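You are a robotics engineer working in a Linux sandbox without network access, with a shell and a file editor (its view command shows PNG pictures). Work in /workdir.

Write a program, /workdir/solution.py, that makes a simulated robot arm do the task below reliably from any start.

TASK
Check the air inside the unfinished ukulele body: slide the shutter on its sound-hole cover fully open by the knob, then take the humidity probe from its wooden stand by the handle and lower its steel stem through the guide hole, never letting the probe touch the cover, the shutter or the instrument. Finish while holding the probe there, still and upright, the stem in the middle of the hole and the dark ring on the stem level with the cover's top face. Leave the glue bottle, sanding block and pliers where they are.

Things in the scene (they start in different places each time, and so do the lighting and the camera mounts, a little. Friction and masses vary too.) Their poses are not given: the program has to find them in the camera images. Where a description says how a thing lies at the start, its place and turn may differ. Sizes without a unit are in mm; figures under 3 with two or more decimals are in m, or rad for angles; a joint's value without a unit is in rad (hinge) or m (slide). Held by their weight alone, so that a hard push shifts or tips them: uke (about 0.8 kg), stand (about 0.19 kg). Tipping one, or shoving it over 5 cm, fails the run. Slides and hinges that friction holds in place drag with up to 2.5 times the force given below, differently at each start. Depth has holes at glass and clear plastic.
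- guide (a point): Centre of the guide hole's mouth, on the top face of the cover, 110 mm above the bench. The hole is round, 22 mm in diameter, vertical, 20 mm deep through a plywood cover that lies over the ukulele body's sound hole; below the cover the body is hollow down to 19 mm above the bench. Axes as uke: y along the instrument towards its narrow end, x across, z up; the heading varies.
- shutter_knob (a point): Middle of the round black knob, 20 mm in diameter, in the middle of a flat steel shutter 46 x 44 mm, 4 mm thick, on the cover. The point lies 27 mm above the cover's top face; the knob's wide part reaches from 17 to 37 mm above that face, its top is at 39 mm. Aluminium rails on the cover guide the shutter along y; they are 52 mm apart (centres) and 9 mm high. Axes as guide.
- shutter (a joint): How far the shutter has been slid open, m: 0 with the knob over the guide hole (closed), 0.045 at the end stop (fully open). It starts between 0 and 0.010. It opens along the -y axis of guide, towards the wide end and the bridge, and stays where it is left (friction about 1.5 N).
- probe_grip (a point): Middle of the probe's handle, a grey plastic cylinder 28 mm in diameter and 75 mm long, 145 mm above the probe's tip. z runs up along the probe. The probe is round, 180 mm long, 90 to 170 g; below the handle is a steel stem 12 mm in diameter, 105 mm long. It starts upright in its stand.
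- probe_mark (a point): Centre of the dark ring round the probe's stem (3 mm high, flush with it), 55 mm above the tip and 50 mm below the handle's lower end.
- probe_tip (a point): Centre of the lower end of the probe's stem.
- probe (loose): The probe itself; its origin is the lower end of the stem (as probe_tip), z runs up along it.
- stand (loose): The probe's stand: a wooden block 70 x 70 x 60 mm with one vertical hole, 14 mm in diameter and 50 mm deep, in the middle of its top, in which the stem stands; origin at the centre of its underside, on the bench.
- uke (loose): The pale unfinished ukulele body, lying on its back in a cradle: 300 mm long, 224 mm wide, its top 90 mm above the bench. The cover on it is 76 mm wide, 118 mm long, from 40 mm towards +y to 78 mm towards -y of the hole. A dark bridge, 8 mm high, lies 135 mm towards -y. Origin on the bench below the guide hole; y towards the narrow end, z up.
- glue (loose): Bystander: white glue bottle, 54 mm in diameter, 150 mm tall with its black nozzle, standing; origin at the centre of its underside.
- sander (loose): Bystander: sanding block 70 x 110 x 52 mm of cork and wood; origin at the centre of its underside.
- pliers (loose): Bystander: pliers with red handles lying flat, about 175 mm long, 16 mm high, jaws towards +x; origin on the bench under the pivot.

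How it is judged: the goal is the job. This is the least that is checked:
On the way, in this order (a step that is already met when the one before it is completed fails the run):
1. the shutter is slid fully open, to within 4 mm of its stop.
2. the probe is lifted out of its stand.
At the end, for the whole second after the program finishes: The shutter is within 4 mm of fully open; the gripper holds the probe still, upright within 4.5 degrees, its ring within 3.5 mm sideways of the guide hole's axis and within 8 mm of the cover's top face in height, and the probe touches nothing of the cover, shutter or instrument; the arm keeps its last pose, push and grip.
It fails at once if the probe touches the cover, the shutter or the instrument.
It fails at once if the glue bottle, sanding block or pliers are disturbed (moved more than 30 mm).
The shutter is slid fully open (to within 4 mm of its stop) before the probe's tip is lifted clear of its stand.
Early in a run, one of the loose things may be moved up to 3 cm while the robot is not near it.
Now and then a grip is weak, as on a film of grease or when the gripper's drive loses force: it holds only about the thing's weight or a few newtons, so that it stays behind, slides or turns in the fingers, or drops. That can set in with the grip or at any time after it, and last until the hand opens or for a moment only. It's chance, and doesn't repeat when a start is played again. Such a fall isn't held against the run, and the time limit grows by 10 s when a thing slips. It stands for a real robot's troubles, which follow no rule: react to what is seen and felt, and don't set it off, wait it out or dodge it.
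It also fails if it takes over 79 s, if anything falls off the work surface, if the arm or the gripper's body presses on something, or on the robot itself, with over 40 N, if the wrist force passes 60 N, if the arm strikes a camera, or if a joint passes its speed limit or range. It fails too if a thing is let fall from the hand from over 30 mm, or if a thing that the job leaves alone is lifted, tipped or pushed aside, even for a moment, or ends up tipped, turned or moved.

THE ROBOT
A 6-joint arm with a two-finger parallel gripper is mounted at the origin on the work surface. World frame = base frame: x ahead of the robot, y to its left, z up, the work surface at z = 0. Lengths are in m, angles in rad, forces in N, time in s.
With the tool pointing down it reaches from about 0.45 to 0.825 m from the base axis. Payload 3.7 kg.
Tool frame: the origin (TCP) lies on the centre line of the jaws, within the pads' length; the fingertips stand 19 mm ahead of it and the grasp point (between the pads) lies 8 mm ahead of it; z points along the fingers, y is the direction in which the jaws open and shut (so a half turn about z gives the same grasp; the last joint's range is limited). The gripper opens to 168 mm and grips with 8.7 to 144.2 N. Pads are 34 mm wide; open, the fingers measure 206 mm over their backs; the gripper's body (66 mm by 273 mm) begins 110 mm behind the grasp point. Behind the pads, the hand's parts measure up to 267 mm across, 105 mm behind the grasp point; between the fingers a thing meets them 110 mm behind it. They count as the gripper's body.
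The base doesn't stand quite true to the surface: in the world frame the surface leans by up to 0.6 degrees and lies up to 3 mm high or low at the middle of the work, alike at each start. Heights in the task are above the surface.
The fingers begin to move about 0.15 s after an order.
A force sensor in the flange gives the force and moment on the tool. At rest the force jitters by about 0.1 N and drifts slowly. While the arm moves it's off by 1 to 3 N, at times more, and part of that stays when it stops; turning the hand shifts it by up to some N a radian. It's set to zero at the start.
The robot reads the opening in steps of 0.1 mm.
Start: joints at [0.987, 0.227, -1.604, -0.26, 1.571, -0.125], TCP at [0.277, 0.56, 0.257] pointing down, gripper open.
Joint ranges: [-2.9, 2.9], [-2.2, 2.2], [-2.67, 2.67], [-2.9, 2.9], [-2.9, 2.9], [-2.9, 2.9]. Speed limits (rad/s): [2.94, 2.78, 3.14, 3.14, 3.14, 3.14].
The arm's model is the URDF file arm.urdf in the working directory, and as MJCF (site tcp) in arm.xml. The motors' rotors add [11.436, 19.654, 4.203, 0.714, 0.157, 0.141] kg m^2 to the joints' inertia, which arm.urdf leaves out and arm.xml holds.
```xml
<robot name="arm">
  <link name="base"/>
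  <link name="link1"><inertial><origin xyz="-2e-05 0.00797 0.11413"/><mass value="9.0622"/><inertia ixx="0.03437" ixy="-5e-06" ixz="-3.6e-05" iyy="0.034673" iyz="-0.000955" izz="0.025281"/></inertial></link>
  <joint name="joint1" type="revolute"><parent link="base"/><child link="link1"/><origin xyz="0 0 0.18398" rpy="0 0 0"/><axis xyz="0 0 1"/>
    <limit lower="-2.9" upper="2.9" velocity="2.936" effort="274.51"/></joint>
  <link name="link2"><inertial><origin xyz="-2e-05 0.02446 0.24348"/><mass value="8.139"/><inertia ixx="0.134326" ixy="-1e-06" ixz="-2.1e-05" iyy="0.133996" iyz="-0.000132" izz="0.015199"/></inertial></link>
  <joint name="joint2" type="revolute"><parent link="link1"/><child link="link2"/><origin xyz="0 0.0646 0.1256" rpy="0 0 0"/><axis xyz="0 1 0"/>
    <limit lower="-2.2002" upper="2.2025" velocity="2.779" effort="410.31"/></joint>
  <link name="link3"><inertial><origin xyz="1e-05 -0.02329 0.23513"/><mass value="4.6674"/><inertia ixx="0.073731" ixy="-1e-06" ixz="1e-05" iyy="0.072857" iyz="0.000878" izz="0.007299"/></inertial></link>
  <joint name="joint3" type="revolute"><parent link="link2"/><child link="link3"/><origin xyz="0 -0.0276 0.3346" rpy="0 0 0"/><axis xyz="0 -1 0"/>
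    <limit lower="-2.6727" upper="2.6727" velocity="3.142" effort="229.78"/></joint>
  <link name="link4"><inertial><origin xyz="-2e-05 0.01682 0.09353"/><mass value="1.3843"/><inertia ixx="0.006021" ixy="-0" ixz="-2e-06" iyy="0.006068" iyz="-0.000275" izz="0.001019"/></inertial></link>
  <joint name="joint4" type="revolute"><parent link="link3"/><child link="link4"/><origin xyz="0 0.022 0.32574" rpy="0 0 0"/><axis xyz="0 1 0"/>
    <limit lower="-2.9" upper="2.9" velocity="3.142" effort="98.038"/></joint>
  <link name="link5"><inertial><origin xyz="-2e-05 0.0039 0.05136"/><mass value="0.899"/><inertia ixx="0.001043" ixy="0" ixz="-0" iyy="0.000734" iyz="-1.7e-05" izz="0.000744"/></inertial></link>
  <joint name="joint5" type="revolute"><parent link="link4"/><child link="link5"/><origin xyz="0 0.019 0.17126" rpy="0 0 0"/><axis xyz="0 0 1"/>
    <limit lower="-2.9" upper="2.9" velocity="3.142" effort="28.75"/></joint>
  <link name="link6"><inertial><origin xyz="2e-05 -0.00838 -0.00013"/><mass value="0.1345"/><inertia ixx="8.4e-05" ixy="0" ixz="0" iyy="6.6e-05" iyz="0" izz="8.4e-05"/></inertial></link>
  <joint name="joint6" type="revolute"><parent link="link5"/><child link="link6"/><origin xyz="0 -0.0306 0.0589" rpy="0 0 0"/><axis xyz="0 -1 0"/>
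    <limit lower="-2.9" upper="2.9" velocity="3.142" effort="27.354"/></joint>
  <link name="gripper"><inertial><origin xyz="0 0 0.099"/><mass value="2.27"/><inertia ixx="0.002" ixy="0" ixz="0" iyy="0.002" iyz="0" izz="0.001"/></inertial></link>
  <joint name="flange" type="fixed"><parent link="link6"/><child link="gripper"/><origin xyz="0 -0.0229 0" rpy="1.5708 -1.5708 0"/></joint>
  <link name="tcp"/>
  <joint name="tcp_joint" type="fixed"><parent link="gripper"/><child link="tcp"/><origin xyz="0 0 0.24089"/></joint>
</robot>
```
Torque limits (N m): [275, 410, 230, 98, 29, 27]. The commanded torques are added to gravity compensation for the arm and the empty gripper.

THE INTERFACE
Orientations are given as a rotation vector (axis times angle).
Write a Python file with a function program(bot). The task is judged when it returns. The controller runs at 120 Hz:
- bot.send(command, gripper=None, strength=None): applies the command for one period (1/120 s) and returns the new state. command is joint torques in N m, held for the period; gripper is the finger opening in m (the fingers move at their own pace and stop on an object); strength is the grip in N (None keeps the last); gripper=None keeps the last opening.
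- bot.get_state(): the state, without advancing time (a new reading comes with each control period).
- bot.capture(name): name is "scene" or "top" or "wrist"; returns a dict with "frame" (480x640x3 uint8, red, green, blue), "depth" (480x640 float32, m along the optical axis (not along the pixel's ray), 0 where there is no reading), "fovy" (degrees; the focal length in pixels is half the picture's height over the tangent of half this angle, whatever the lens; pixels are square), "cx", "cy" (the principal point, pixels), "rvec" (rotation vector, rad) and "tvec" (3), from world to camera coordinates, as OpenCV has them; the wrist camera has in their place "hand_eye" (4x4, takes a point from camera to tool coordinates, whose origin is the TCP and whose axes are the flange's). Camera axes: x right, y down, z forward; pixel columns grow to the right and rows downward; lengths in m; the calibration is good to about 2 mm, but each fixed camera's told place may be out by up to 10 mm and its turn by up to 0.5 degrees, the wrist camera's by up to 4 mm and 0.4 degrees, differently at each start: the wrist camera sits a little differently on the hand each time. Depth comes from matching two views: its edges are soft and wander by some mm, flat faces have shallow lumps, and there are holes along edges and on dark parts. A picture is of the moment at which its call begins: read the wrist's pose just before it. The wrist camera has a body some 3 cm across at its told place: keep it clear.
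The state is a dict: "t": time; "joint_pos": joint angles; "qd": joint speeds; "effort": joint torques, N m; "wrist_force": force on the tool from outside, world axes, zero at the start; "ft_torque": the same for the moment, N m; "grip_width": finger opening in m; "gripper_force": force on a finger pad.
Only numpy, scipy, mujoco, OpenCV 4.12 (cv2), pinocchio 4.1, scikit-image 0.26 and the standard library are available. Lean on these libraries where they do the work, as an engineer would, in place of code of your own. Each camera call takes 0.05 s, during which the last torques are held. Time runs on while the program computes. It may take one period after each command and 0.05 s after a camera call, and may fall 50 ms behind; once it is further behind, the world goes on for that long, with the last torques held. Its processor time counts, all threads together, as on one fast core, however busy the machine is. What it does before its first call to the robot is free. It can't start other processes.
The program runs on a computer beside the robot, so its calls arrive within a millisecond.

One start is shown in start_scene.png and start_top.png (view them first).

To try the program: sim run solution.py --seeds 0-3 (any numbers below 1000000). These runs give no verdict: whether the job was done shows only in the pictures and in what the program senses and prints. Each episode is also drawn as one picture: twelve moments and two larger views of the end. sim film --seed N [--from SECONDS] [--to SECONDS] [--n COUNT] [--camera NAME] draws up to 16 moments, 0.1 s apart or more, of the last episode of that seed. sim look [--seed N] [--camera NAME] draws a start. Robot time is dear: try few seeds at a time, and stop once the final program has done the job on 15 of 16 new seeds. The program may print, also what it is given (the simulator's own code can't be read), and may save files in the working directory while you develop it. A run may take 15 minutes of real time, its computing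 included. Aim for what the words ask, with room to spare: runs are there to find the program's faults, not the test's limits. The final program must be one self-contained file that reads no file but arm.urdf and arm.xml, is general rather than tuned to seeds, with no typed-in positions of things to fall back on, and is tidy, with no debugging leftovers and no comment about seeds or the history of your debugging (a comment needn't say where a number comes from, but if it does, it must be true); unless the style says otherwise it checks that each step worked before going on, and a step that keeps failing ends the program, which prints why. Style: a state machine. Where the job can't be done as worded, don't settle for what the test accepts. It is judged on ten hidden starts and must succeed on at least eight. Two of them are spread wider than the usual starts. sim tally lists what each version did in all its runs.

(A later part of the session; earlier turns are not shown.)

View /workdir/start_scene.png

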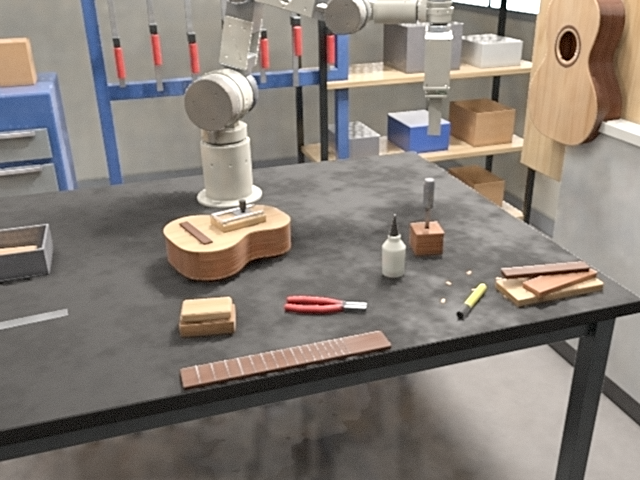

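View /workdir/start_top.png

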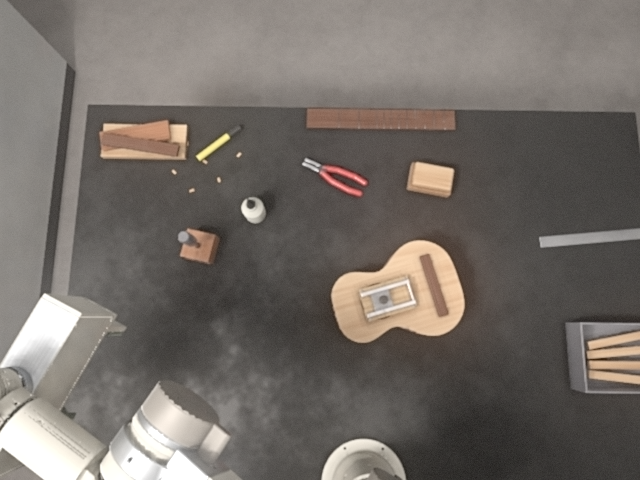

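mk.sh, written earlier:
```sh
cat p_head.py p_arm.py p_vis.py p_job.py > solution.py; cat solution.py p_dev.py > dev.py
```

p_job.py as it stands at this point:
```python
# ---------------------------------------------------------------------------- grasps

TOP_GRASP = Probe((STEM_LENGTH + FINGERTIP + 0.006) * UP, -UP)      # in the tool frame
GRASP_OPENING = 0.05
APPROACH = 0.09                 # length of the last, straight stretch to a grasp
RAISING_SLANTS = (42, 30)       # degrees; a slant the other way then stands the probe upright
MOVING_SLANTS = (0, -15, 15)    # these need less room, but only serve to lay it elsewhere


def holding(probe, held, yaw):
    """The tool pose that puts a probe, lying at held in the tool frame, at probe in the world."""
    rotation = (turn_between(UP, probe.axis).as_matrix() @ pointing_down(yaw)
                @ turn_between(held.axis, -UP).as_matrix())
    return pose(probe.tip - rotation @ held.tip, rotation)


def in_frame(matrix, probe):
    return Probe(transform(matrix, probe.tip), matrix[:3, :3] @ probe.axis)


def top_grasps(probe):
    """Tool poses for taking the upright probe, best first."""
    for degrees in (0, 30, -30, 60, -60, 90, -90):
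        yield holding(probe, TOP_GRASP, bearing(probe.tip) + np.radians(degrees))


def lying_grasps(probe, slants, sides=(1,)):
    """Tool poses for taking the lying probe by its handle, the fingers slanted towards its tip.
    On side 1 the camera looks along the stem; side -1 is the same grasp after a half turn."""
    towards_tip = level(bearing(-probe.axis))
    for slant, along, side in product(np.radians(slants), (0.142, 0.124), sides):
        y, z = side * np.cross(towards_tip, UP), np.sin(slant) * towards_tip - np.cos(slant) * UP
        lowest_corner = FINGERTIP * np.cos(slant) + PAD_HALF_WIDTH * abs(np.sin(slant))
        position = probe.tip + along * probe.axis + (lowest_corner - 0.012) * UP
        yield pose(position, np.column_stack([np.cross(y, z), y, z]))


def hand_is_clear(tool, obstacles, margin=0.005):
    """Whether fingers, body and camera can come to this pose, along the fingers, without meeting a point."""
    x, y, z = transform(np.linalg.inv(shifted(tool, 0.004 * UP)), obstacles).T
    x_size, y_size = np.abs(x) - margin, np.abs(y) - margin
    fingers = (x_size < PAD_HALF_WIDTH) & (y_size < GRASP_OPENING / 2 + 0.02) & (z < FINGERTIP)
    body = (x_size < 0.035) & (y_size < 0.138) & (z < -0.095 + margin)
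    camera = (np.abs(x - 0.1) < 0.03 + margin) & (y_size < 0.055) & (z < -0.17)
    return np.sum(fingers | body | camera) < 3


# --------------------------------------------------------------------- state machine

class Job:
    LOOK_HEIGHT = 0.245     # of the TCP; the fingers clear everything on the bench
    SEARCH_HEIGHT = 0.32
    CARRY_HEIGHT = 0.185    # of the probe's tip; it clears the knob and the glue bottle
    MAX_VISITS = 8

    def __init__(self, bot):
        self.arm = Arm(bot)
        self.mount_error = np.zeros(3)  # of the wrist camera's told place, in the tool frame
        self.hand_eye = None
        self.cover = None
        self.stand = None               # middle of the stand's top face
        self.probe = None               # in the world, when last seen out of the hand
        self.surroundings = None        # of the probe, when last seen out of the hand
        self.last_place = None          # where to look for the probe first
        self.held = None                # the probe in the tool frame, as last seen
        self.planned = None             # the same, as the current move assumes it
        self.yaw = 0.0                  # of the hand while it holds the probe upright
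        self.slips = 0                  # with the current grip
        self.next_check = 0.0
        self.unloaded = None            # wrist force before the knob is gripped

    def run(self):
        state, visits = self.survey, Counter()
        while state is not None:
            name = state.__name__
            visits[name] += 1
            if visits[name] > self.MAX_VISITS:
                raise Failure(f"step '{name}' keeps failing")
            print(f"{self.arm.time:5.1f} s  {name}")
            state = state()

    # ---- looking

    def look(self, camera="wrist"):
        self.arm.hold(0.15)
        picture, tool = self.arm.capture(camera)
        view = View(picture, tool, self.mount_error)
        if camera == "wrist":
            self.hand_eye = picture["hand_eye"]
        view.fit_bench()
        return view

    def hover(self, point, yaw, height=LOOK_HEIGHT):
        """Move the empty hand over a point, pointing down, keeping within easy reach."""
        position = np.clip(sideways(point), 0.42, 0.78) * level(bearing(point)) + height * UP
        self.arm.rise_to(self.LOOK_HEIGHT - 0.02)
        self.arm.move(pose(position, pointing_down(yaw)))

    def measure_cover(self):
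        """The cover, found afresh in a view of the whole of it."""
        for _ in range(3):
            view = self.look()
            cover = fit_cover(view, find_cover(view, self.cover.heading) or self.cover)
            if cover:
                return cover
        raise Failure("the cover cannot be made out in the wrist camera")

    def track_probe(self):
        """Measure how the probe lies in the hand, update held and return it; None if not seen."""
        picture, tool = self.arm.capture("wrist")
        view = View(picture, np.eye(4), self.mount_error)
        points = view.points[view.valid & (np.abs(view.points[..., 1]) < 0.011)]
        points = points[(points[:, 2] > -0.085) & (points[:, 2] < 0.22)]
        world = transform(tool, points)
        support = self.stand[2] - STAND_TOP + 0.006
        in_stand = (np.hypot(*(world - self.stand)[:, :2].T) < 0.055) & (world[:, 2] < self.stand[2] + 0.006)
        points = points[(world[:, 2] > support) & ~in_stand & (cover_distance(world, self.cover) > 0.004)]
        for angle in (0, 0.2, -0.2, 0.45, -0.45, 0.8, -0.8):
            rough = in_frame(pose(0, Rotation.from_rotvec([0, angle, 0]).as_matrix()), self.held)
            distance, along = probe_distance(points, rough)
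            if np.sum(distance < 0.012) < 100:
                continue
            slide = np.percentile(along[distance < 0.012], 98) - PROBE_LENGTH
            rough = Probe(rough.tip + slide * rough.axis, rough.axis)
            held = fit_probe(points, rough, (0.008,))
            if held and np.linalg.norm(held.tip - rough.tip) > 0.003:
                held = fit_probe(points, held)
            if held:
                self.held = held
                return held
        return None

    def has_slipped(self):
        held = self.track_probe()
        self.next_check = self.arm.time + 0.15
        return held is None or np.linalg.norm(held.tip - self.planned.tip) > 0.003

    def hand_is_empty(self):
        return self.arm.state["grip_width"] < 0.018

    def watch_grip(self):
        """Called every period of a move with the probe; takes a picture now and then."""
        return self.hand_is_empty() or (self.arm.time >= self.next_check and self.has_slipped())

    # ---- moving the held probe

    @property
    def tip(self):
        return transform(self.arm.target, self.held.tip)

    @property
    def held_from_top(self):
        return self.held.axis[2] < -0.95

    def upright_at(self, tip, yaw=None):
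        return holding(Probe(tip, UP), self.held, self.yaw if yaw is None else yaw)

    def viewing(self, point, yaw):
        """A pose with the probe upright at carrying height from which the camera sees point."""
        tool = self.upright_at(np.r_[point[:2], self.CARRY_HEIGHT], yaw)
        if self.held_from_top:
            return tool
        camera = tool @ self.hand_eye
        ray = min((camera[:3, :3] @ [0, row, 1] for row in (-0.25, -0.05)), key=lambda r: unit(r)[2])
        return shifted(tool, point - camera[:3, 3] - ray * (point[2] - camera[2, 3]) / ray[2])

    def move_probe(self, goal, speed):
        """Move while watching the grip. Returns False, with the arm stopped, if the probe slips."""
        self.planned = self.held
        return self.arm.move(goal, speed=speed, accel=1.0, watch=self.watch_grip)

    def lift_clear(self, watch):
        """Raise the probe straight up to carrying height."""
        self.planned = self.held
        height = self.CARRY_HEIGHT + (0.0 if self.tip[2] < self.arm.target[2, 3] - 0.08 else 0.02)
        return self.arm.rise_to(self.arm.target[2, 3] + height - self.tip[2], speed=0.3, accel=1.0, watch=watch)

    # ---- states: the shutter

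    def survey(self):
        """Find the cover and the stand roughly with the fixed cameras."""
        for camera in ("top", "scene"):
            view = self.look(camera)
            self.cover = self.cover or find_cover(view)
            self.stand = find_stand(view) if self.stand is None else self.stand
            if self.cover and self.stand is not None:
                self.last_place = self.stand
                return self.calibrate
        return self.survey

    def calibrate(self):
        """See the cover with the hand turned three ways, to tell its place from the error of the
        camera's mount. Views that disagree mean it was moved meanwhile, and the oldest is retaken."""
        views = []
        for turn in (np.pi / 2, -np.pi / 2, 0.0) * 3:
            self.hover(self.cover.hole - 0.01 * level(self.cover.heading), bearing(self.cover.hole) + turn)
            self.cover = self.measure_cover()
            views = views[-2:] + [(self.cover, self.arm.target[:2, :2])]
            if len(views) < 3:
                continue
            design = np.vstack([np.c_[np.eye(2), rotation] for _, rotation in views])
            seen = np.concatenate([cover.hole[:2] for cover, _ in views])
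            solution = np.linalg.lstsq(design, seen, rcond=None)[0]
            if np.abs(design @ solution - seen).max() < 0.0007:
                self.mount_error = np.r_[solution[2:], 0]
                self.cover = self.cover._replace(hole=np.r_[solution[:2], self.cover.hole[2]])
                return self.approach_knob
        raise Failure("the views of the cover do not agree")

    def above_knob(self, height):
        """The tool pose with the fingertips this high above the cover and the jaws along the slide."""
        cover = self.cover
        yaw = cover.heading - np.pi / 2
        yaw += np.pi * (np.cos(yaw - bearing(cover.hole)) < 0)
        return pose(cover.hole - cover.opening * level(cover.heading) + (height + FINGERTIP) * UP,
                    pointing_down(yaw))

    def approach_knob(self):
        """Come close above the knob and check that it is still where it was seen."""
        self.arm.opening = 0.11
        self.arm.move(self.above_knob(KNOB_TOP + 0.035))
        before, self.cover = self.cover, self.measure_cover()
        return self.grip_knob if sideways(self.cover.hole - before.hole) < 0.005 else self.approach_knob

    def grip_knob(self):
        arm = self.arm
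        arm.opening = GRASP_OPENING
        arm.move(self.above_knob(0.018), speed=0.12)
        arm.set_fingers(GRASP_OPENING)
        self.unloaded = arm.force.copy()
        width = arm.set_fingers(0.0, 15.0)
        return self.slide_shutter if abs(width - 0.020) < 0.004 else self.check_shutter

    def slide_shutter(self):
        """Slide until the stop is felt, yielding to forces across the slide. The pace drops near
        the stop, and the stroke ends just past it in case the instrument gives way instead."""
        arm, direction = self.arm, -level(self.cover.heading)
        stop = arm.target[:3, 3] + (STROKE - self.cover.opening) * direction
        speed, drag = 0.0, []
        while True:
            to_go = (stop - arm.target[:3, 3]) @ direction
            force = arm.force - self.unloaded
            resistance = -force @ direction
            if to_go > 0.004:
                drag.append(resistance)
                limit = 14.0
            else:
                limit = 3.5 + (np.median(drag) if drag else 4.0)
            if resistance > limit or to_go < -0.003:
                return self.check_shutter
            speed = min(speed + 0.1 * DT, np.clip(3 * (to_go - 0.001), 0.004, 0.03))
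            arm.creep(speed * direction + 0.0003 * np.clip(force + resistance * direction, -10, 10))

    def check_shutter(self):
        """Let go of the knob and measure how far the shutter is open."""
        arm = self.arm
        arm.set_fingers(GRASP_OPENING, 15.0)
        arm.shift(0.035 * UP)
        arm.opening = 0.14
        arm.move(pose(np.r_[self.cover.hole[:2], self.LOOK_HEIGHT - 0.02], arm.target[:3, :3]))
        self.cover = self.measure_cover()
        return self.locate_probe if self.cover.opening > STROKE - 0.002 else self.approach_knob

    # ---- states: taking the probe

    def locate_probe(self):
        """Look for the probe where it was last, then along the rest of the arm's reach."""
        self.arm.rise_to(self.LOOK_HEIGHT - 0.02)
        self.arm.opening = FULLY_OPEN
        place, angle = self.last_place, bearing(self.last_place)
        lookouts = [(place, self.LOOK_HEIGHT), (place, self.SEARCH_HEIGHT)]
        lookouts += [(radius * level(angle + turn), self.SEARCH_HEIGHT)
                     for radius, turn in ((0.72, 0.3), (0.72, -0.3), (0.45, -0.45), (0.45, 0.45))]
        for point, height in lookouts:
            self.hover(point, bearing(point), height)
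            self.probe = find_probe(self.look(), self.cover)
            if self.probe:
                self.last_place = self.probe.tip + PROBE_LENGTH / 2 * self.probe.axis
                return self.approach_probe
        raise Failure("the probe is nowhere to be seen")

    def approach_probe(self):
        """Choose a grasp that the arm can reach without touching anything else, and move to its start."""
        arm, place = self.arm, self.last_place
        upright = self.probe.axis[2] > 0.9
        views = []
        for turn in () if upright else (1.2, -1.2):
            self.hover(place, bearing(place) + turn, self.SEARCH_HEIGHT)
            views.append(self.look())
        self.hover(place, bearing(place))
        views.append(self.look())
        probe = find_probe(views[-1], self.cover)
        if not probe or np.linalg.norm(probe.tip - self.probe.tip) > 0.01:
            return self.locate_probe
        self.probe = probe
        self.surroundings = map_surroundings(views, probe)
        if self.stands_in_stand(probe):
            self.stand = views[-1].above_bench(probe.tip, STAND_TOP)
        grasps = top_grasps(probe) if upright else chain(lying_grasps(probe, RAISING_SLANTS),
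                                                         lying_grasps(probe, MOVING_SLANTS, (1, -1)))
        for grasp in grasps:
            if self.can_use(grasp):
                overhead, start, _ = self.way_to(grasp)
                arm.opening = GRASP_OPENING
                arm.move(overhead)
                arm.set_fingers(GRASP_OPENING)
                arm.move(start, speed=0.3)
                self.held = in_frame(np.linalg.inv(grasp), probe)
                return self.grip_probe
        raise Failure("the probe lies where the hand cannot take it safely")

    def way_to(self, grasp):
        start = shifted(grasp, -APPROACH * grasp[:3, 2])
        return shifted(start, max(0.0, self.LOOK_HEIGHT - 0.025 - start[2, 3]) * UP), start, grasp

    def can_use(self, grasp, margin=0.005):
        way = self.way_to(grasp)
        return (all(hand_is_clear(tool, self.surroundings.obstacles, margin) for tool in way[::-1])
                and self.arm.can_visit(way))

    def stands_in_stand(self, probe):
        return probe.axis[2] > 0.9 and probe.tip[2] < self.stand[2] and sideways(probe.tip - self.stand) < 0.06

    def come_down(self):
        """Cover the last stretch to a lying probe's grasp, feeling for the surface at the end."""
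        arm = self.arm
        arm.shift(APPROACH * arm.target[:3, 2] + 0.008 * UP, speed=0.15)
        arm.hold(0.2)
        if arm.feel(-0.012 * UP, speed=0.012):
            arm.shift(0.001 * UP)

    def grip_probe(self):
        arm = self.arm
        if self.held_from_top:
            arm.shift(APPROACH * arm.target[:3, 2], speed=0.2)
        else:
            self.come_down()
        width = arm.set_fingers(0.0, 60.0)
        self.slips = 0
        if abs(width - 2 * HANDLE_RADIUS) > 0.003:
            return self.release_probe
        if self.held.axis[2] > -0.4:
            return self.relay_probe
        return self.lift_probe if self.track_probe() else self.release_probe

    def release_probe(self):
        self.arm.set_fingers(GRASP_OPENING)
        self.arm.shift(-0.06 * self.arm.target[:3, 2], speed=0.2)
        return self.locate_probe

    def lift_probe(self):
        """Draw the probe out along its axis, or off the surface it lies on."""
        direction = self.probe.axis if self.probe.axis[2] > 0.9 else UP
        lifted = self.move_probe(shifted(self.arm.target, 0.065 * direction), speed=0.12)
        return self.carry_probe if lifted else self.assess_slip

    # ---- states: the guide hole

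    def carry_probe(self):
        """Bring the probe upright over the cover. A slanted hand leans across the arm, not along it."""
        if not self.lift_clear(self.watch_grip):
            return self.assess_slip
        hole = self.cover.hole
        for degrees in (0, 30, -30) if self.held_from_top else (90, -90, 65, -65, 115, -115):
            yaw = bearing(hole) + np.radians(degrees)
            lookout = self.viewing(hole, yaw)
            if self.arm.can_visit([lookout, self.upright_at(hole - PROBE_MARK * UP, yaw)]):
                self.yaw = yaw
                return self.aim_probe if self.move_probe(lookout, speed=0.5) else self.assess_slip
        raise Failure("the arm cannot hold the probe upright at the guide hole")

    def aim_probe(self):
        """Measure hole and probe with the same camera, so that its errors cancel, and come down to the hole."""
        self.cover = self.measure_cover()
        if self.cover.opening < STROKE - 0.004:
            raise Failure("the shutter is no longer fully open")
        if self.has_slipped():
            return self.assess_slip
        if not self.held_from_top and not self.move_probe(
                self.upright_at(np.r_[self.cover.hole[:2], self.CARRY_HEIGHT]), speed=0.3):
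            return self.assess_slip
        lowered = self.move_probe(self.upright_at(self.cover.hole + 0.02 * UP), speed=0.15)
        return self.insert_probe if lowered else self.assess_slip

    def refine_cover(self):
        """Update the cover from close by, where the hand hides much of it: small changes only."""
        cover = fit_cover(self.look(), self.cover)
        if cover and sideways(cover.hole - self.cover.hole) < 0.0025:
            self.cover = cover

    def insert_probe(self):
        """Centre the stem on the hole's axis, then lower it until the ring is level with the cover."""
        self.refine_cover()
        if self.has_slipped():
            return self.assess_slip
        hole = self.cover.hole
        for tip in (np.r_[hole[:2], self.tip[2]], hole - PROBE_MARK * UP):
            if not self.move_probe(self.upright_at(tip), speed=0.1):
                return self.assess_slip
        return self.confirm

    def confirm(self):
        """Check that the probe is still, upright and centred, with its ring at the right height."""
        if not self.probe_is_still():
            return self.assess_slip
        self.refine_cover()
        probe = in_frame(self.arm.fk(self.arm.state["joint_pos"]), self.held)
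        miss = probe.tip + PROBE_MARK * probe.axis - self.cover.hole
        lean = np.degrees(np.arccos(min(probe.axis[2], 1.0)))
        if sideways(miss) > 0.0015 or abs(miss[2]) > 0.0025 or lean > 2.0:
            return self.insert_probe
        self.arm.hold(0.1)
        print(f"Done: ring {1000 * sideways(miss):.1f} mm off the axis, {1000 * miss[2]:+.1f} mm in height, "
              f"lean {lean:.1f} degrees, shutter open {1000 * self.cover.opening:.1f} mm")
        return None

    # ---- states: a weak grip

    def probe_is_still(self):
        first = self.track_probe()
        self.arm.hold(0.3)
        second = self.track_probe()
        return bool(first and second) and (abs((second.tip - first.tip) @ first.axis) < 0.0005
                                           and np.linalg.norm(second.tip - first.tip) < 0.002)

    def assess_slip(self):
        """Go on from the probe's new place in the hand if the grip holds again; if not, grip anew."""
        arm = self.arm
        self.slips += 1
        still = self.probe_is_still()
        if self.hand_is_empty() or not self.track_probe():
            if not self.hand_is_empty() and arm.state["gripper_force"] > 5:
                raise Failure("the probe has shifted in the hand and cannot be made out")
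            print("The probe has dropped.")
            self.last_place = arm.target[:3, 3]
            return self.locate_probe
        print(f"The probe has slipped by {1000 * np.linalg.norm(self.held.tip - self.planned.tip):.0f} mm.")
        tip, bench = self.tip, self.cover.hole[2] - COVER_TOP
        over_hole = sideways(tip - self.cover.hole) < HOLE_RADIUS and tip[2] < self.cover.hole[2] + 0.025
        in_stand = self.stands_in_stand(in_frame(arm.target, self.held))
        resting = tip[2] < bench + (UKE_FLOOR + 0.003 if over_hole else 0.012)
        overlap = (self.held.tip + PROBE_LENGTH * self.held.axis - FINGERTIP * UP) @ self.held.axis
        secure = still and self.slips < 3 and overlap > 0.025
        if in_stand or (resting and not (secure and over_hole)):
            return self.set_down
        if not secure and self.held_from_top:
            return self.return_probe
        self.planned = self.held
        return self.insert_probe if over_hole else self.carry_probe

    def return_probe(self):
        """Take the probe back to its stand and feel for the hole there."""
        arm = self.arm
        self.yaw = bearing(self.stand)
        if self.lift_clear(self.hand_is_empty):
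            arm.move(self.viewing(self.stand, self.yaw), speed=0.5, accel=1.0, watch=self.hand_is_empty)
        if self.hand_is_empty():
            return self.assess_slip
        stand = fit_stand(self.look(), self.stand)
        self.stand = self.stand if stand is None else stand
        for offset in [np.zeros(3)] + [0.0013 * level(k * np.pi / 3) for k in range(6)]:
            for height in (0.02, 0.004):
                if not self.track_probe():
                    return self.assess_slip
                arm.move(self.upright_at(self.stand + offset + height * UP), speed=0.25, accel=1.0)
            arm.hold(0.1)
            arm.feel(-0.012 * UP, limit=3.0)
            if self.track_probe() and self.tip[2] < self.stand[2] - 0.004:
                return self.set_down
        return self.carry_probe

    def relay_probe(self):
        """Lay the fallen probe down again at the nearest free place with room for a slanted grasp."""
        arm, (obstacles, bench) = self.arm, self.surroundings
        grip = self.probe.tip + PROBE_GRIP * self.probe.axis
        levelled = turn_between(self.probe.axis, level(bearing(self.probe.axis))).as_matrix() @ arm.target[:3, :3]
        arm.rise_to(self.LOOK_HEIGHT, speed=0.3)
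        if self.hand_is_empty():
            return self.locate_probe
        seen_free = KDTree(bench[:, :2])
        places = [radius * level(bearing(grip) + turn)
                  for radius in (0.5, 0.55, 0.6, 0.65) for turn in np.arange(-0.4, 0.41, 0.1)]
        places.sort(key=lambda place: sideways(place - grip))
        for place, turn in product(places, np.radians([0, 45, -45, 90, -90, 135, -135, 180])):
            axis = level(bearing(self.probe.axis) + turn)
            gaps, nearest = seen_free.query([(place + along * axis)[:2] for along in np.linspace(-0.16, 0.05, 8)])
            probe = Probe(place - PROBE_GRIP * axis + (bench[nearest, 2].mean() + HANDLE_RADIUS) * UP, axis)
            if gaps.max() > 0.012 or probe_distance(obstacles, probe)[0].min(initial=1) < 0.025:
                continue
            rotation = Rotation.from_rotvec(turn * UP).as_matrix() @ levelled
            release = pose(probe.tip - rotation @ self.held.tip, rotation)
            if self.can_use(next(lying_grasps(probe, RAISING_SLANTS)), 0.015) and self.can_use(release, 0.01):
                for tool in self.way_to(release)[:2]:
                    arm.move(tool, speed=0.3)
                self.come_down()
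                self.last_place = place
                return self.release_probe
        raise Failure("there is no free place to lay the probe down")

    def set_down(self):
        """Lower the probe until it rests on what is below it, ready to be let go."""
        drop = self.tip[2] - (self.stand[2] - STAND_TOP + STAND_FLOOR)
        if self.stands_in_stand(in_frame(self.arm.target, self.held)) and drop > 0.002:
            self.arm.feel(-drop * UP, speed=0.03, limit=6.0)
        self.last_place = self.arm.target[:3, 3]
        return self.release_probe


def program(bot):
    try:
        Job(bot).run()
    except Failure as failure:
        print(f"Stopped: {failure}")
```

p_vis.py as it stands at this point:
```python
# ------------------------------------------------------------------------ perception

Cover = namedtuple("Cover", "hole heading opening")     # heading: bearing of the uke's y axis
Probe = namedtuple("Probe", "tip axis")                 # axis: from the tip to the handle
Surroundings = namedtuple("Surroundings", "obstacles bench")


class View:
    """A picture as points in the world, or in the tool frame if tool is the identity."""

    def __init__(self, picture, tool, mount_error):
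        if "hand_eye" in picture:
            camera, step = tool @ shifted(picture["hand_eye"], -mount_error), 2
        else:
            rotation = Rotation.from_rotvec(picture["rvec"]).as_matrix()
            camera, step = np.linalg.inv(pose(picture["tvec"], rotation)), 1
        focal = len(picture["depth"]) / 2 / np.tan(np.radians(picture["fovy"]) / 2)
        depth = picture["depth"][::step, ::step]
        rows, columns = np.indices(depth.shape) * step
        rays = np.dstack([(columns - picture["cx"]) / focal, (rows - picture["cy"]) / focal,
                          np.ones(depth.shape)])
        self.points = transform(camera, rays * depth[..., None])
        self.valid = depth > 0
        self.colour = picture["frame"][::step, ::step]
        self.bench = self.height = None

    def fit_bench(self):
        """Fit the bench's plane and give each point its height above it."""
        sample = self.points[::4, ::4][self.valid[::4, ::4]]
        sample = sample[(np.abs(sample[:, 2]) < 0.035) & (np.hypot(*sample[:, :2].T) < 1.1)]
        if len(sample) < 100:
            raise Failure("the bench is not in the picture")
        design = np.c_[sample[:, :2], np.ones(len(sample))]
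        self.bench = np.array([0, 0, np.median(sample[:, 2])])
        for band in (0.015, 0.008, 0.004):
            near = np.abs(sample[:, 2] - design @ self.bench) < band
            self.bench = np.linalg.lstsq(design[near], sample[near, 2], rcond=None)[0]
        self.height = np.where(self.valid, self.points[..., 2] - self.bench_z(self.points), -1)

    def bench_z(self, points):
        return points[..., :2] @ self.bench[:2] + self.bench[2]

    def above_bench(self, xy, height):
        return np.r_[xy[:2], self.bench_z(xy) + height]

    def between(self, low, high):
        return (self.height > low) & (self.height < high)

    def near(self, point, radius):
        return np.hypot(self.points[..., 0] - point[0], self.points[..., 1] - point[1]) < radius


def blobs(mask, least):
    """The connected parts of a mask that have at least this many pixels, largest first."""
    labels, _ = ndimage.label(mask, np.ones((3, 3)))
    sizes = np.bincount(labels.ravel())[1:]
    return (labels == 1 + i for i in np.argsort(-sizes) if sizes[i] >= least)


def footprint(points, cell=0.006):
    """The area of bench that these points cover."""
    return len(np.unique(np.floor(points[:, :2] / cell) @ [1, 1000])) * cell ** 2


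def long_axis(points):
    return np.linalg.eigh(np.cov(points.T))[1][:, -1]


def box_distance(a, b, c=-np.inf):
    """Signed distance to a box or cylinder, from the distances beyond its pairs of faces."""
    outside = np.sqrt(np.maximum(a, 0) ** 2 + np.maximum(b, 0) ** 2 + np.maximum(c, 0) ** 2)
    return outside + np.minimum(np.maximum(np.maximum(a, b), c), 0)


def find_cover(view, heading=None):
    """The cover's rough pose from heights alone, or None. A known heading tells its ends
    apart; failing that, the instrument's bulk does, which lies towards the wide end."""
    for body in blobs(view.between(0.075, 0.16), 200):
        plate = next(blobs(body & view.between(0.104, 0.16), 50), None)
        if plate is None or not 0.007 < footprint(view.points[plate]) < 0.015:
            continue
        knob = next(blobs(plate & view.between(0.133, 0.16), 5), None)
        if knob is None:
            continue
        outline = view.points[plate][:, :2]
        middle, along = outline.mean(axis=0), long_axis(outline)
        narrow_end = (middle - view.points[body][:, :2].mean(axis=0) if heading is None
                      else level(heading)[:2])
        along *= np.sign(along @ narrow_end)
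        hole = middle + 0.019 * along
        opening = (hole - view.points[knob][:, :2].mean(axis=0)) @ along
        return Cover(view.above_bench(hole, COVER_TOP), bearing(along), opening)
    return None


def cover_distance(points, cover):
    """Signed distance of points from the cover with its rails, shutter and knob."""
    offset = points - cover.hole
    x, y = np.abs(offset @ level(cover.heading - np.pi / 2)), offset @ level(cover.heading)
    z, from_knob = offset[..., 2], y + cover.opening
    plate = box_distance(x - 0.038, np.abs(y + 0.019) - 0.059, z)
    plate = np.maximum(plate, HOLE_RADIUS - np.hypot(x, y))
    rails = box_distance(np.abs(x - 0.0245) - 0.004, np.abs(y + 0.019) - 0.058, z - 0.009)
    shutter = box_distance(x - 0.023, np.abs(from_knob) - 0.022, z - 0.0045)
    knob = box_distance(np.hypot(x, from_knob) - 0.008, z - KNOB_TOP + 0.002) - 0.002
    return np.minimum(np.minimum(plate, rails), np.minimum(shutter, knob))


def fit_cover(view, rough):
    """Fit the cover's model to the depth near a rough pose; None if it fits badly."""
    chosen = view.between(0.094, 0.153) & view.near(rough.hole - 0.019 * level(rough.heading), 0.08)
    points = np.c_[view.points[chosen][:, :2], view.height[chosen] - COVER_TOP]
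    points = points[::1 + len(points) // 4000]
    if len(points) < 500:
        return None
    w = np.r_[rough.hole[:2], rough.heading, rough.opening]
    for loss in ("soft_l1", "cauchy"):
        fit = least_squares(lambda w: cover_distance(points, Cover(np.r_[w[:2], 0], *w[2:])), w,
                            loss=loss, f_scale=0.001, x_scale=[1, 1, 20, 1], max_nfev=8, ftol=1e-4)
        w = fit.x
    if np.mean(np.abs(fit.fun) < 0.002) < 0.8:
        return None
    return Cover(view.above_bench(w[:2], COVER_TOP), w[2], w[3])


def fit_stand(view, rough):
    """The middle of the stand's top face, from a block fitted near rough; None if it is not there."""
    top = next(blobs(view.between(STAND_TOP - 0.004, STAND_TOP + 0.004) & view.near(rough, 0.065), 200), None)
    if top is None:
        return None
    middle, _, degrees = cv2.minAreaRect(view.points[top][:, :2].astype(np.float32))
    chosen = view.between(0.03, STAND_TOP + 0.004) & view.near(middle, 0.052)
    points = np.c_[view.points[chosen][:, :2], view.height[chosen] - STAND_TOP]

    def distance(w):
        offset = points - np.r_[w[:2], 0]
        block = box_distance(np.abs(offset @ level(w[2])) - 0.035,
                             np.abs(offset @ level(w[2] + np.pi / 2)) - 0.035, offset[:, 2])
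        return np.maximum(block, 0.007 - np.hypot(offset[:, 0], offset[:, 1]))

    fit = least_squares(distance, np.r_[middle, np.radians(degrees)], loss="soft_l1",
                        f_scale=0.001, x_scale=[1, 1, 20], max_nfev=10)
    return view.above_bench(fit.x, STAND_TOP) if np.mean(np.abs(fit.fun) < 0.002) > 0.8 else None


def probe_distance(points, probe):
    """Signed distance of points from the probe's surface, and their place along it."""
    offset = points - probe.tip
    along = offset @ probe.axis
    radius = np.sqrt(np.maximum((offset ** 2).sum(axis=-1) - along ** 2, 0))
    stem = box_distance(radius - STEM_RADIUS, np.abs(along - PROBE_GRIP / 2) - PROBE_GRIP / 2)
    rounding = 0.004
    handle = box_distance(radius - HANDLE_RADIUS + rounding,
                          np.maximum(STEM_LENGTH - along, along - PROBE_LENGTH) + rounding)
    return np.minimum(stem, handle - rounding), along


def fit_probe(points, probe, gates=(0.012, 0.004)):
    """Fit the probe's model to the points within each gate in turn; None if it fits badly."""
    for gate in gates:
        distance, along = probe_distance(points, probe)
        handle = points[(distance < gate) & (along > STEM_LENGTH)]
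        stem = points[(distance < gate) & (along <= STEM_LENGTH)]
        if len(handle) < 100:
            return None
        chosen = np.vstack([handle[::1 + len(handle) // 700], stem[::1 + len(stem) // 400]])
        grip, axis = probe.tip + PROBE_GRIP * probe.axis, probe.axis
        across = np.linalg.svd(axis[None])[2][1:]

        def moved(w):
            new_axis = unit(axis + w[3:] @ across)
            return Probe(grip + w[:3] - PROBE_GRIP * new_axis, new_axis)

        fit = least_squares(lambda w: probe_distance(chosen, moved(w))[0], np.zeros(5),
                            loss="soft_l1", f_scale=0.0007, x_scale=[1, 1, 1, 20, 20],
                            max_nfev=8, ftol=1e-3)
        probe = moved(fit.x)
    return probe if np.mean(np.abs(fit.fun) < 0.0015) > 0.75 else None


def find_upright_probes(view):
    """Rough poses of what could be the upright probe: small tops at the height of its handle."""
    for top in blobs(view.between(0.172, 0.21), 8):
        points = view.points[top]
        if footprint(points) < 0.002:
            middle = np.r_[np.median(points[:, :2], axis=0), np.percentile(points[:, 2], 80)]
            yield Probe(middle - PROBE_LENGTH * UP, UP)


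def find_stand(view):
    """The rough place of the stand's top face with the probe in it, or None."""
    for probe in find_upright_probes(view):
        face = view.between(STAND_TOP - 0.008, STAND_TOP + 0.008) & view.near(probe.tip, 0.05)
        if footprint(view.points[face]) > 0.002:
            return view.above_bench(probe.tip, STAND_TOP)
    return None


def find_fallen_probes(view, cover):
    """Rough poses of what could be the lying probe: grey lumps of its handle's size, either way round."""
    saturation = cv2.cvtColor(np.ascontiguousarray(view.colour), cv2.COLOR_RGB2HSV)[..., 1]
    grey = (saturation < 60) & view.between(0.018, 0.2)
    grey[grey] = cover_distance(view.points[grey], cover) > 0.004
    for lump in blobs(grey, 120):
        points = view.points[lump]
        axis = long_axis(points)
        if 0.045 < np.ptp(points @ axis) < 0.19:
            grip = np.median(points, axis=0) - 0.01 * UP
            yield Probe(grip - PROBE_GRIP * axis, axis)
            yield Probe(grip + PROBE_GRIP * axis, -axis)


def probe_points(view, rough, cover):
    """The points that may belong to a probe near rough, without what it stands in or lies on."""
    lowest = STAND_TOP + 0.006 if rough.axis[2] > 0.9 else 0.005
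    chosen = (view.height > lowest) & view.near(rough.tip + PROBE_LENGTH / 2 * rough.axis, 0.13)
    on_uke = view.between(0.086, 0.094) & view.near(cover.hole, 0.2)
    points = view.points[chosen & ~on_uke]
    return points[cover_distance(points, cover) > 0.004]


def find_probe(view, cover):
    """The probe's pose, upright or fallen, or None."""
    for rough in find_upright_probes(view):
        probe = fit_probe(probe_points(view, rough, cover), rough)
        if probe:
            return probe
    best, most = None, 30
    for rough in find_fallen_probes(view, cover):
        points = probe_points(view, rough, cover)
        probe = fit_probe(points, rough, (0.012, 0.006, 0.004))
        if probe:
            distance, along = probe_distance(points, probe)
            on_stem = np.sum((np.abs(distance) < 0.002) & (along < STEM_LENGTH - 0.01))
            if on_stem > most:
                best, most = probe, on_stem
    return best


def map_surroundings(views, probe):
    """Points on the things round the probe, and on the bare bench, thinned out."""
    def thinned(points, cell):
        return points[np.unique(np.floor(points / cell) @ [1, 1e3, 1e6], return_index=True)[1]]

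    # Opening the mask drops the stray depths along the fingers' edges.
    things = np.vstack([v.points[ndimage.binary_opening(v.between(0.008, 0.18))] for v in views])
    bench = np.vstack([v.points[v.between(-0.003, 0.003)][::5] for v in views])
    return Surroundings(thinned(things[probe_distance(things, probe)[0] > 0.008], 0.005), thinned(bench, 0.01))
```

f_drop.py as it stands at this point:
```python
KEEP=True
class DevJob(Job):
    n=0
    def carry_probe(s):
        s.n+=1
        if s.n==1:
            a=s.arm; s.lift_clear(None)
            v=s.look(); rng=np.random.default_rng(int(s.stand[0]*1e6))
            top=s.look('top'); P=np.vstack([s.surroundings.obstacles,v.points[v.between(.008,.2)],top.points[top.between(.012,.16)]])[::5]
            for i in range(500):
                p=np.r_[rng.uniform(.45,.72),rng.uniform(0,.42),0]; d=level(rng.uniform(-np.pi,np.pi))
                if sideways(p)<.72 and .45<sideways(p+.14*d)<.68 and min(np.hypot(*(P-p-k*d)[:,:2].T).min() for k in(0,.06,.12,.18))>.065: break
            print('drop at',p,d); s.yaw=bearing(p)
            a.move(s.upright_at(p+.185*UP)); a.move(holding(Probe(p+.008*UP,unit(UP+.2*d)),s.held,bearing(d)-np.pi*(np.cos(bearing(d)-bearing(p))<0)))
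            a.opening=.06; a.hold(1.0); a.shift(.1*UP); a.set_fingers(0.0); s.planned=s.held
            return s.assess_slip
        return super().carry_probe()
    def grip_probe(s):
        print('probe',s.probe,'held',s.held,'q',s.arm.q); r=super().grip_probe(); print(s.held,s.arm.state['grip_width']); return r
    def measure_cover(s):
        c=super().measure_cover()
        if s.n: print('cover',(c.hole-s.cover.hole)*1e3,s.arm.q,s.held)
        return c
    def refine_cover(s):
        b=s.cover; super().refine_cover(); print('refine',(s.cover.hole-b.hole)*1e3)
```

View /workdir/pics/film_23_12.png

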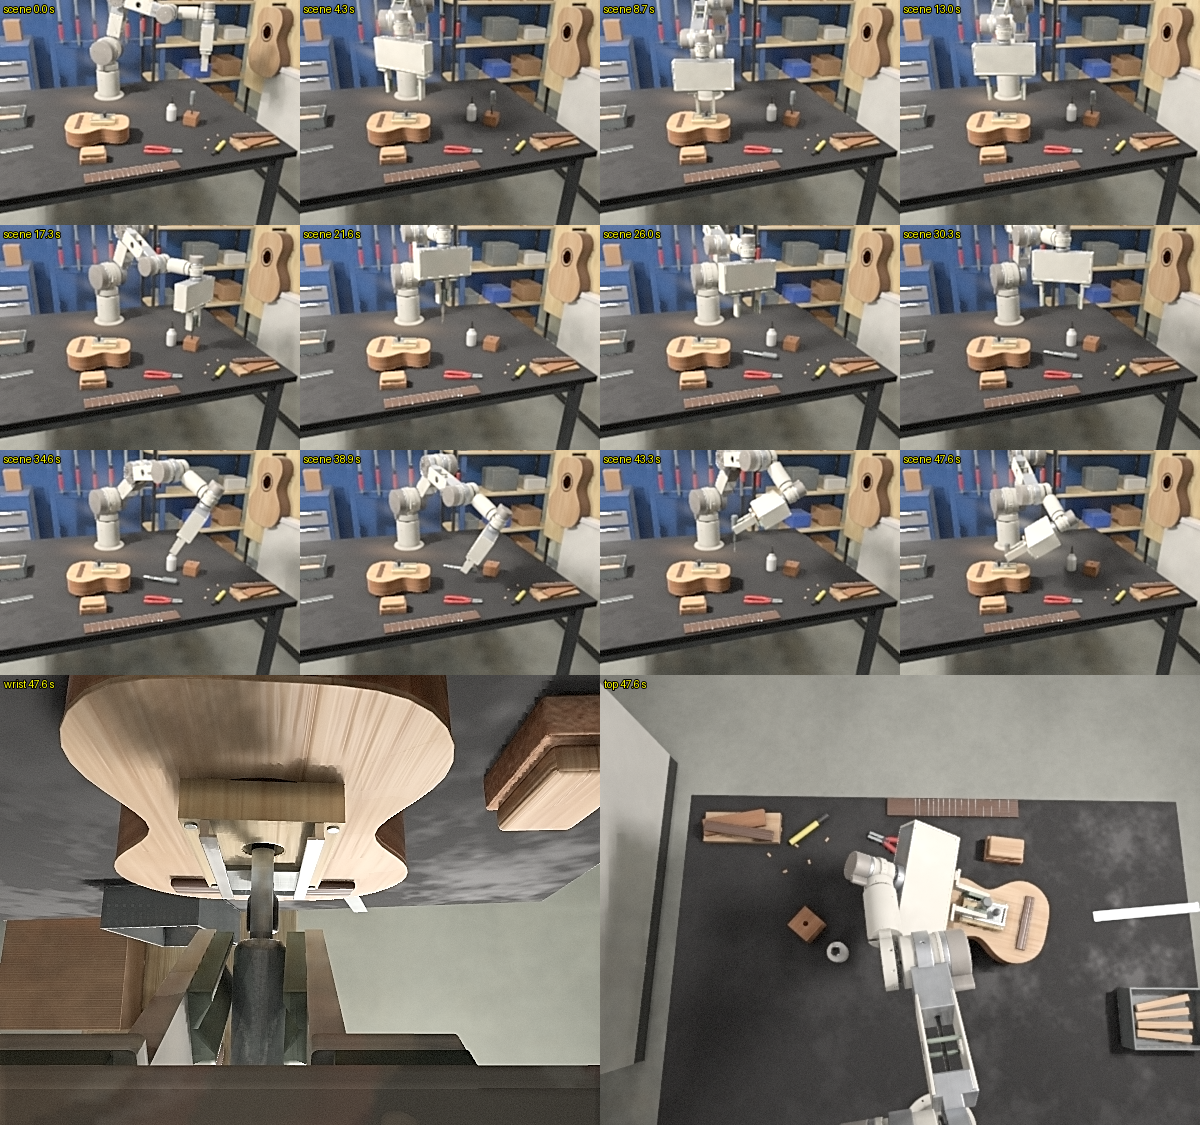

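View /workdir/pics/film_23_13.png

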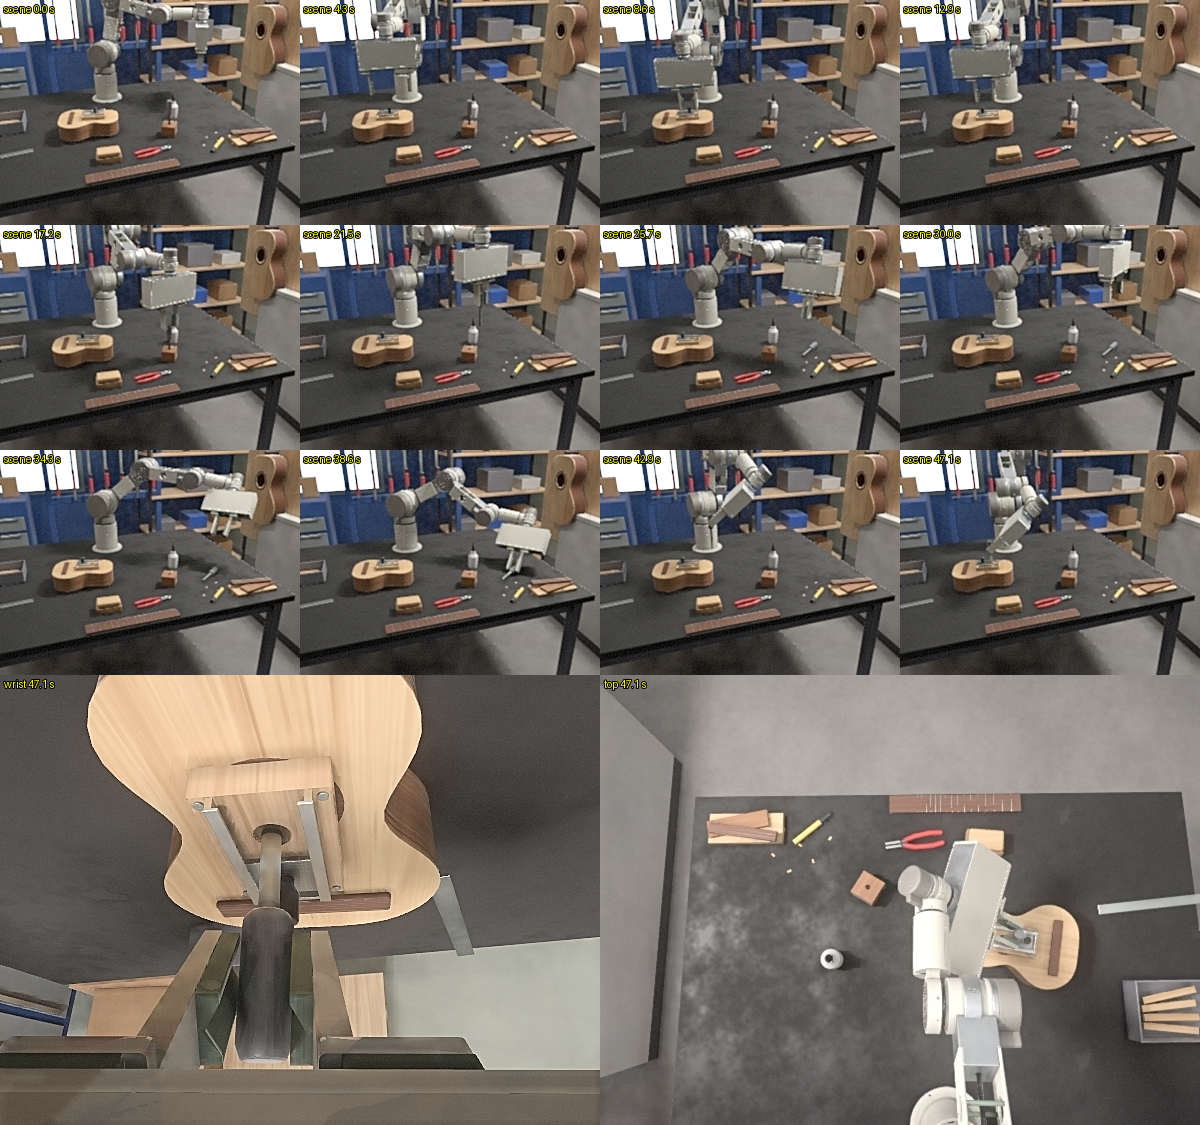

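```bash
cd /workdir; python - <<'E'
s=open('p_job.py').read()
s=s.replace('''        """Raise the probe straight up to carrying height."""
        self.planned = self.held
        height = self.CARRY_HEIGHT + (0.0 if self.tip[2] < self.arm.target[2, 3] - 0.08 else 0.02)
        return self.arm.rise_to(self.arm.target[2, 3] + height - self.tip[2], speed=0.3, accel=1.0, watch=watch)
''','''        """Raise the probe straight up to carrying height; higher if its tip has yet to swing down."""
        self.planned = self.held
        probe = in_frame(self.arm.target, self.held)
        rise = self.CARRY_HEIGHT - probe.tip[2] + (0.0 if is_upright(probe) else 0.035)
        return self.arm.rise_to(self.arm.target[2, 3] + rise, speed=0.3, accel=1.0, watch=watch)
''')
s=s.replace("upright = self.probe.axis[2] > 0.9","upright = is_upright(self.probe)").replace("return probe.axis[2] > 0.9 and","return is_upright(probe) and").replace("if self.probe.axis[2] > 0.9 else","if is_upright(self.probe) else")
open('p_job.py','w').write(s)
s=open('p_vis.py').read()
s=s.replace("if rough.axis[2] > 0.9 else","if is_upright(rough) else")
s=s.replace('''def probe_distance(''','''def is_upright(probe):
    return probe.axis[2] > 0.9


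def probe_distance(''')
open('p_vis.py','w').write(s)
s=open('f_drop.py').read().replace("KEEP=True\n","")
s+='''    def can_use(s,g,margin=.005):
        if s.n==1 and margin==.005 and not getattr(s,'relaid',0) and -g[2,2]<.9: return False
        return super().can_use(g,margin)
    def relay_probe(s):
        s.relaid=1; return super().relay_probe()
'''
open('f_relay.py','w').write(s)
open('f_mid.py','w').write('''class DevJob(Job):
    done=0
    def watch_grip(s):
        if not s.done and s.tip[2]>.17 and sideways(s.tip-s.stand)>.09:
            s.done=s.arm.time; s.arm.opening=.032
        if s.done>0 and s.arm.time>s.done+.3: s.arm.opening=0.0; s.done=-1
        return super().watch_grip()
''')
E
sh mk.sh; cat dev.py f_relay.py > dev_d.py; sim run dev_d.py --seeds 14;  cat dev.py f_mid.py > dev_m.py; sim run dev_m.py --seeds 15-16
```

```text
seed 14: ran (68.53 s, 1.48 s of it while the program computed)
  peaks (forces smoothed over 0.04 s; joint_speed as a share of its limit): {'wrist_N': 15.52, 'joint_speed': 0.73}
  printed:
    [0.0 survey] [0.2 calibrate] [7.4 approach_knob] [8.1 grip_knob] [9.6 slide_shutter] [12.0 check_shutter] [13.7 locate_probe] [15.1 approach_probe] [17.0 grip_probe] probe Probe(tip=array([0.5649, 0.3386, 0.0071]), axis=array([-0.0018, -0.0019,  1.    ])) held Probe(tip=array([ 0.  , -0.  ,  0.13]), axis=array([ 0., -0., -1.])) q [ 0.4204  0.3462 -1.5475 -0.3254  1.5718 -0.1195]
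    Probe(tip=array([0.0001, 0.0005, 0.1299]), axis=array([-0.0006,  0.0045, -1.    ])) 0.027
    [18.5 lift_probe] [19.5 carry_probe] drop at [0.4963 0.3993 0.    ] [-0.0162  0.9999  0.    ]
    [25.1 assess_slip] The probe has dropped.
    [25.5 locate_probe] [26.6 approach_probe] [34.3 grip_probe] probe Probe(tip=array([0.4959, 0.4064, 0.0091]), axis=array([-0.0637,  0.998 ,  0.0005])) held Probe(tip=array([0.142 , 0.    , 0.0071]), axis=array([-1.    ,  0.    , -0.0005])) q [ 0.7379  0.7063 -1.3906 -0.5261  1.5708  2.2449]
    Probe(tip=array([0.142 , 0.    , 0.0071]), axis=array([-1.    ,  0.    , -0.0005])) 0.02724
    [37.2 relay_probe] [44.9 release_probe] [46.1 locate_probe] [48.3 approach_probe] [56.0 grip_probe] probe Probe(tip=array([0.3223, 0.5825, 0.0089]), axis=array([ 0.7508, -0.6605,  0.0036])) held Probe(tip=array([ 0.0962, -0.    ,  0.1054]), axis=array([-0.7407,  0.    , -0.6718])) q [ 0.3619  0.6683 -1.4668 -0.1653  2.2033 -2.1904]
    Probe(tip=array([0.0976, 0.0003, 0.104 ]), axis=array([-0.7416,  0.0046, -0.6709])) 0.027120000000000002
    [59.0 lift_probe] [60.1 carry_probe] [62.7 aim_probe] cover [-0.2536  0.6716 -0.77  ] [ 0.3895  0.4605 -1.0923  0.4208  0.8184 -1.0054] Probe(tip=array([ 0.0978, -0.    ,  0.1043]), axis=array([-0.7402,  0.0062, -0.6724]))
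    [64.6 insert_probe] refine [0.3736 0.2902 0.3209]
    [66.5 confirm] refine [ 0.1907 -0.0515  0.1263]
    Done: ring 0.3 mm off the axis, +0.2 mm in height, lean 0.1 degrees, shutter open 45.2 mm
    key 102971
seed 14 drawn, picture: /workdir/pics/film_24_14.png
1 run
seed 15: ran (79.16 s, 0.91 s of it while the program computed)
  peaks (forces smoothed over 0.04 s; joint_speed as a share of its limit): {'wrist_N': 9.49, 'joint_speed': 0.73}
  printed:
    [0.0 survey] [0.2 calibrate] [8.4 approach_knob] [10.0 grip_knob] [11.5 slide_shutter] [13.9 check_shutter] [15.6 locate_probe] [16.9 approach_probe] [18.8 grip_probe] [20.2 lift_probe] [21.3 carry_probe] [23.3 assess_slip] The probe has dropped.
    [23.7 locate_probe] [25.3 approach_probe] [32.0 grip_probe] [34.8 relay_probe] [40.9 release_probe] [42.1 locate_probe] [44.2 approach_probe] [52.0 grip_probe] [54.8 lift_probe] [55.2 assess_slip] The probe has slipped by 14 mm.
    [55.7 carry_probe] [56.1 assess_slip] The probe has dropped.
    [56.6 locate_probe] [59.2 approach_probe] [66.7 grip_probe] [69.5 lift_probe] [70.3 assess_slip] The probe has slipped by 10 mm.
    [70.8 carry_probe] [73.5 aim_probe] [75.2 insert_probe] [77.2 confirm] Done: ring 0.5 mm off the axis, +0.1 mm in height, lean 0.1 degrees, shutter open 44.5 mm
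    key 128214
seed 16: ran (62.41 s, 0.72 s of it while the program computed)
  peaks (forces smoothed over 0.04 s; joint_speed as a share of its limit): {'wrist_N': 11.57, 'joint_speed': 0.73}
  printed:
    [0.0 survey] [0.2 calibrate] [7.4 approach_knob] [8.1 grip_knob] [9.6 slide_shutter] [12.2 check_shutter] [13.8 locate_probe] [15.8 approach_probe] [17.7 grip_probe] [19.1 lift_probe] [20.2 carry_probe] [22.2 assess_slip] The probe has dropped.
    [22.6 locate_probe] [23.4 approach_probe] [30.7 grip_probe] [33.5 relay_probe] [39.0 release_probe] [40.2 locate_probe] [42.6 approach_probe] [50.3 grip_probe] [53.2 lift_probe] [54.2 carry_probe] [56.7 aim_probe] [58.4 insert_probe] [60.4 confirm] Done: ring 0.2 mm off the axis, +0.5 mm in height, lean 0.1 degrees, shutter open 44.8 mm
    key 60460
seed 15 drawn, picture: /workdir/pics/film_26_15.png
seed 16 drawn, picture: /workdir/pics/film_26_16.png
2 run
```

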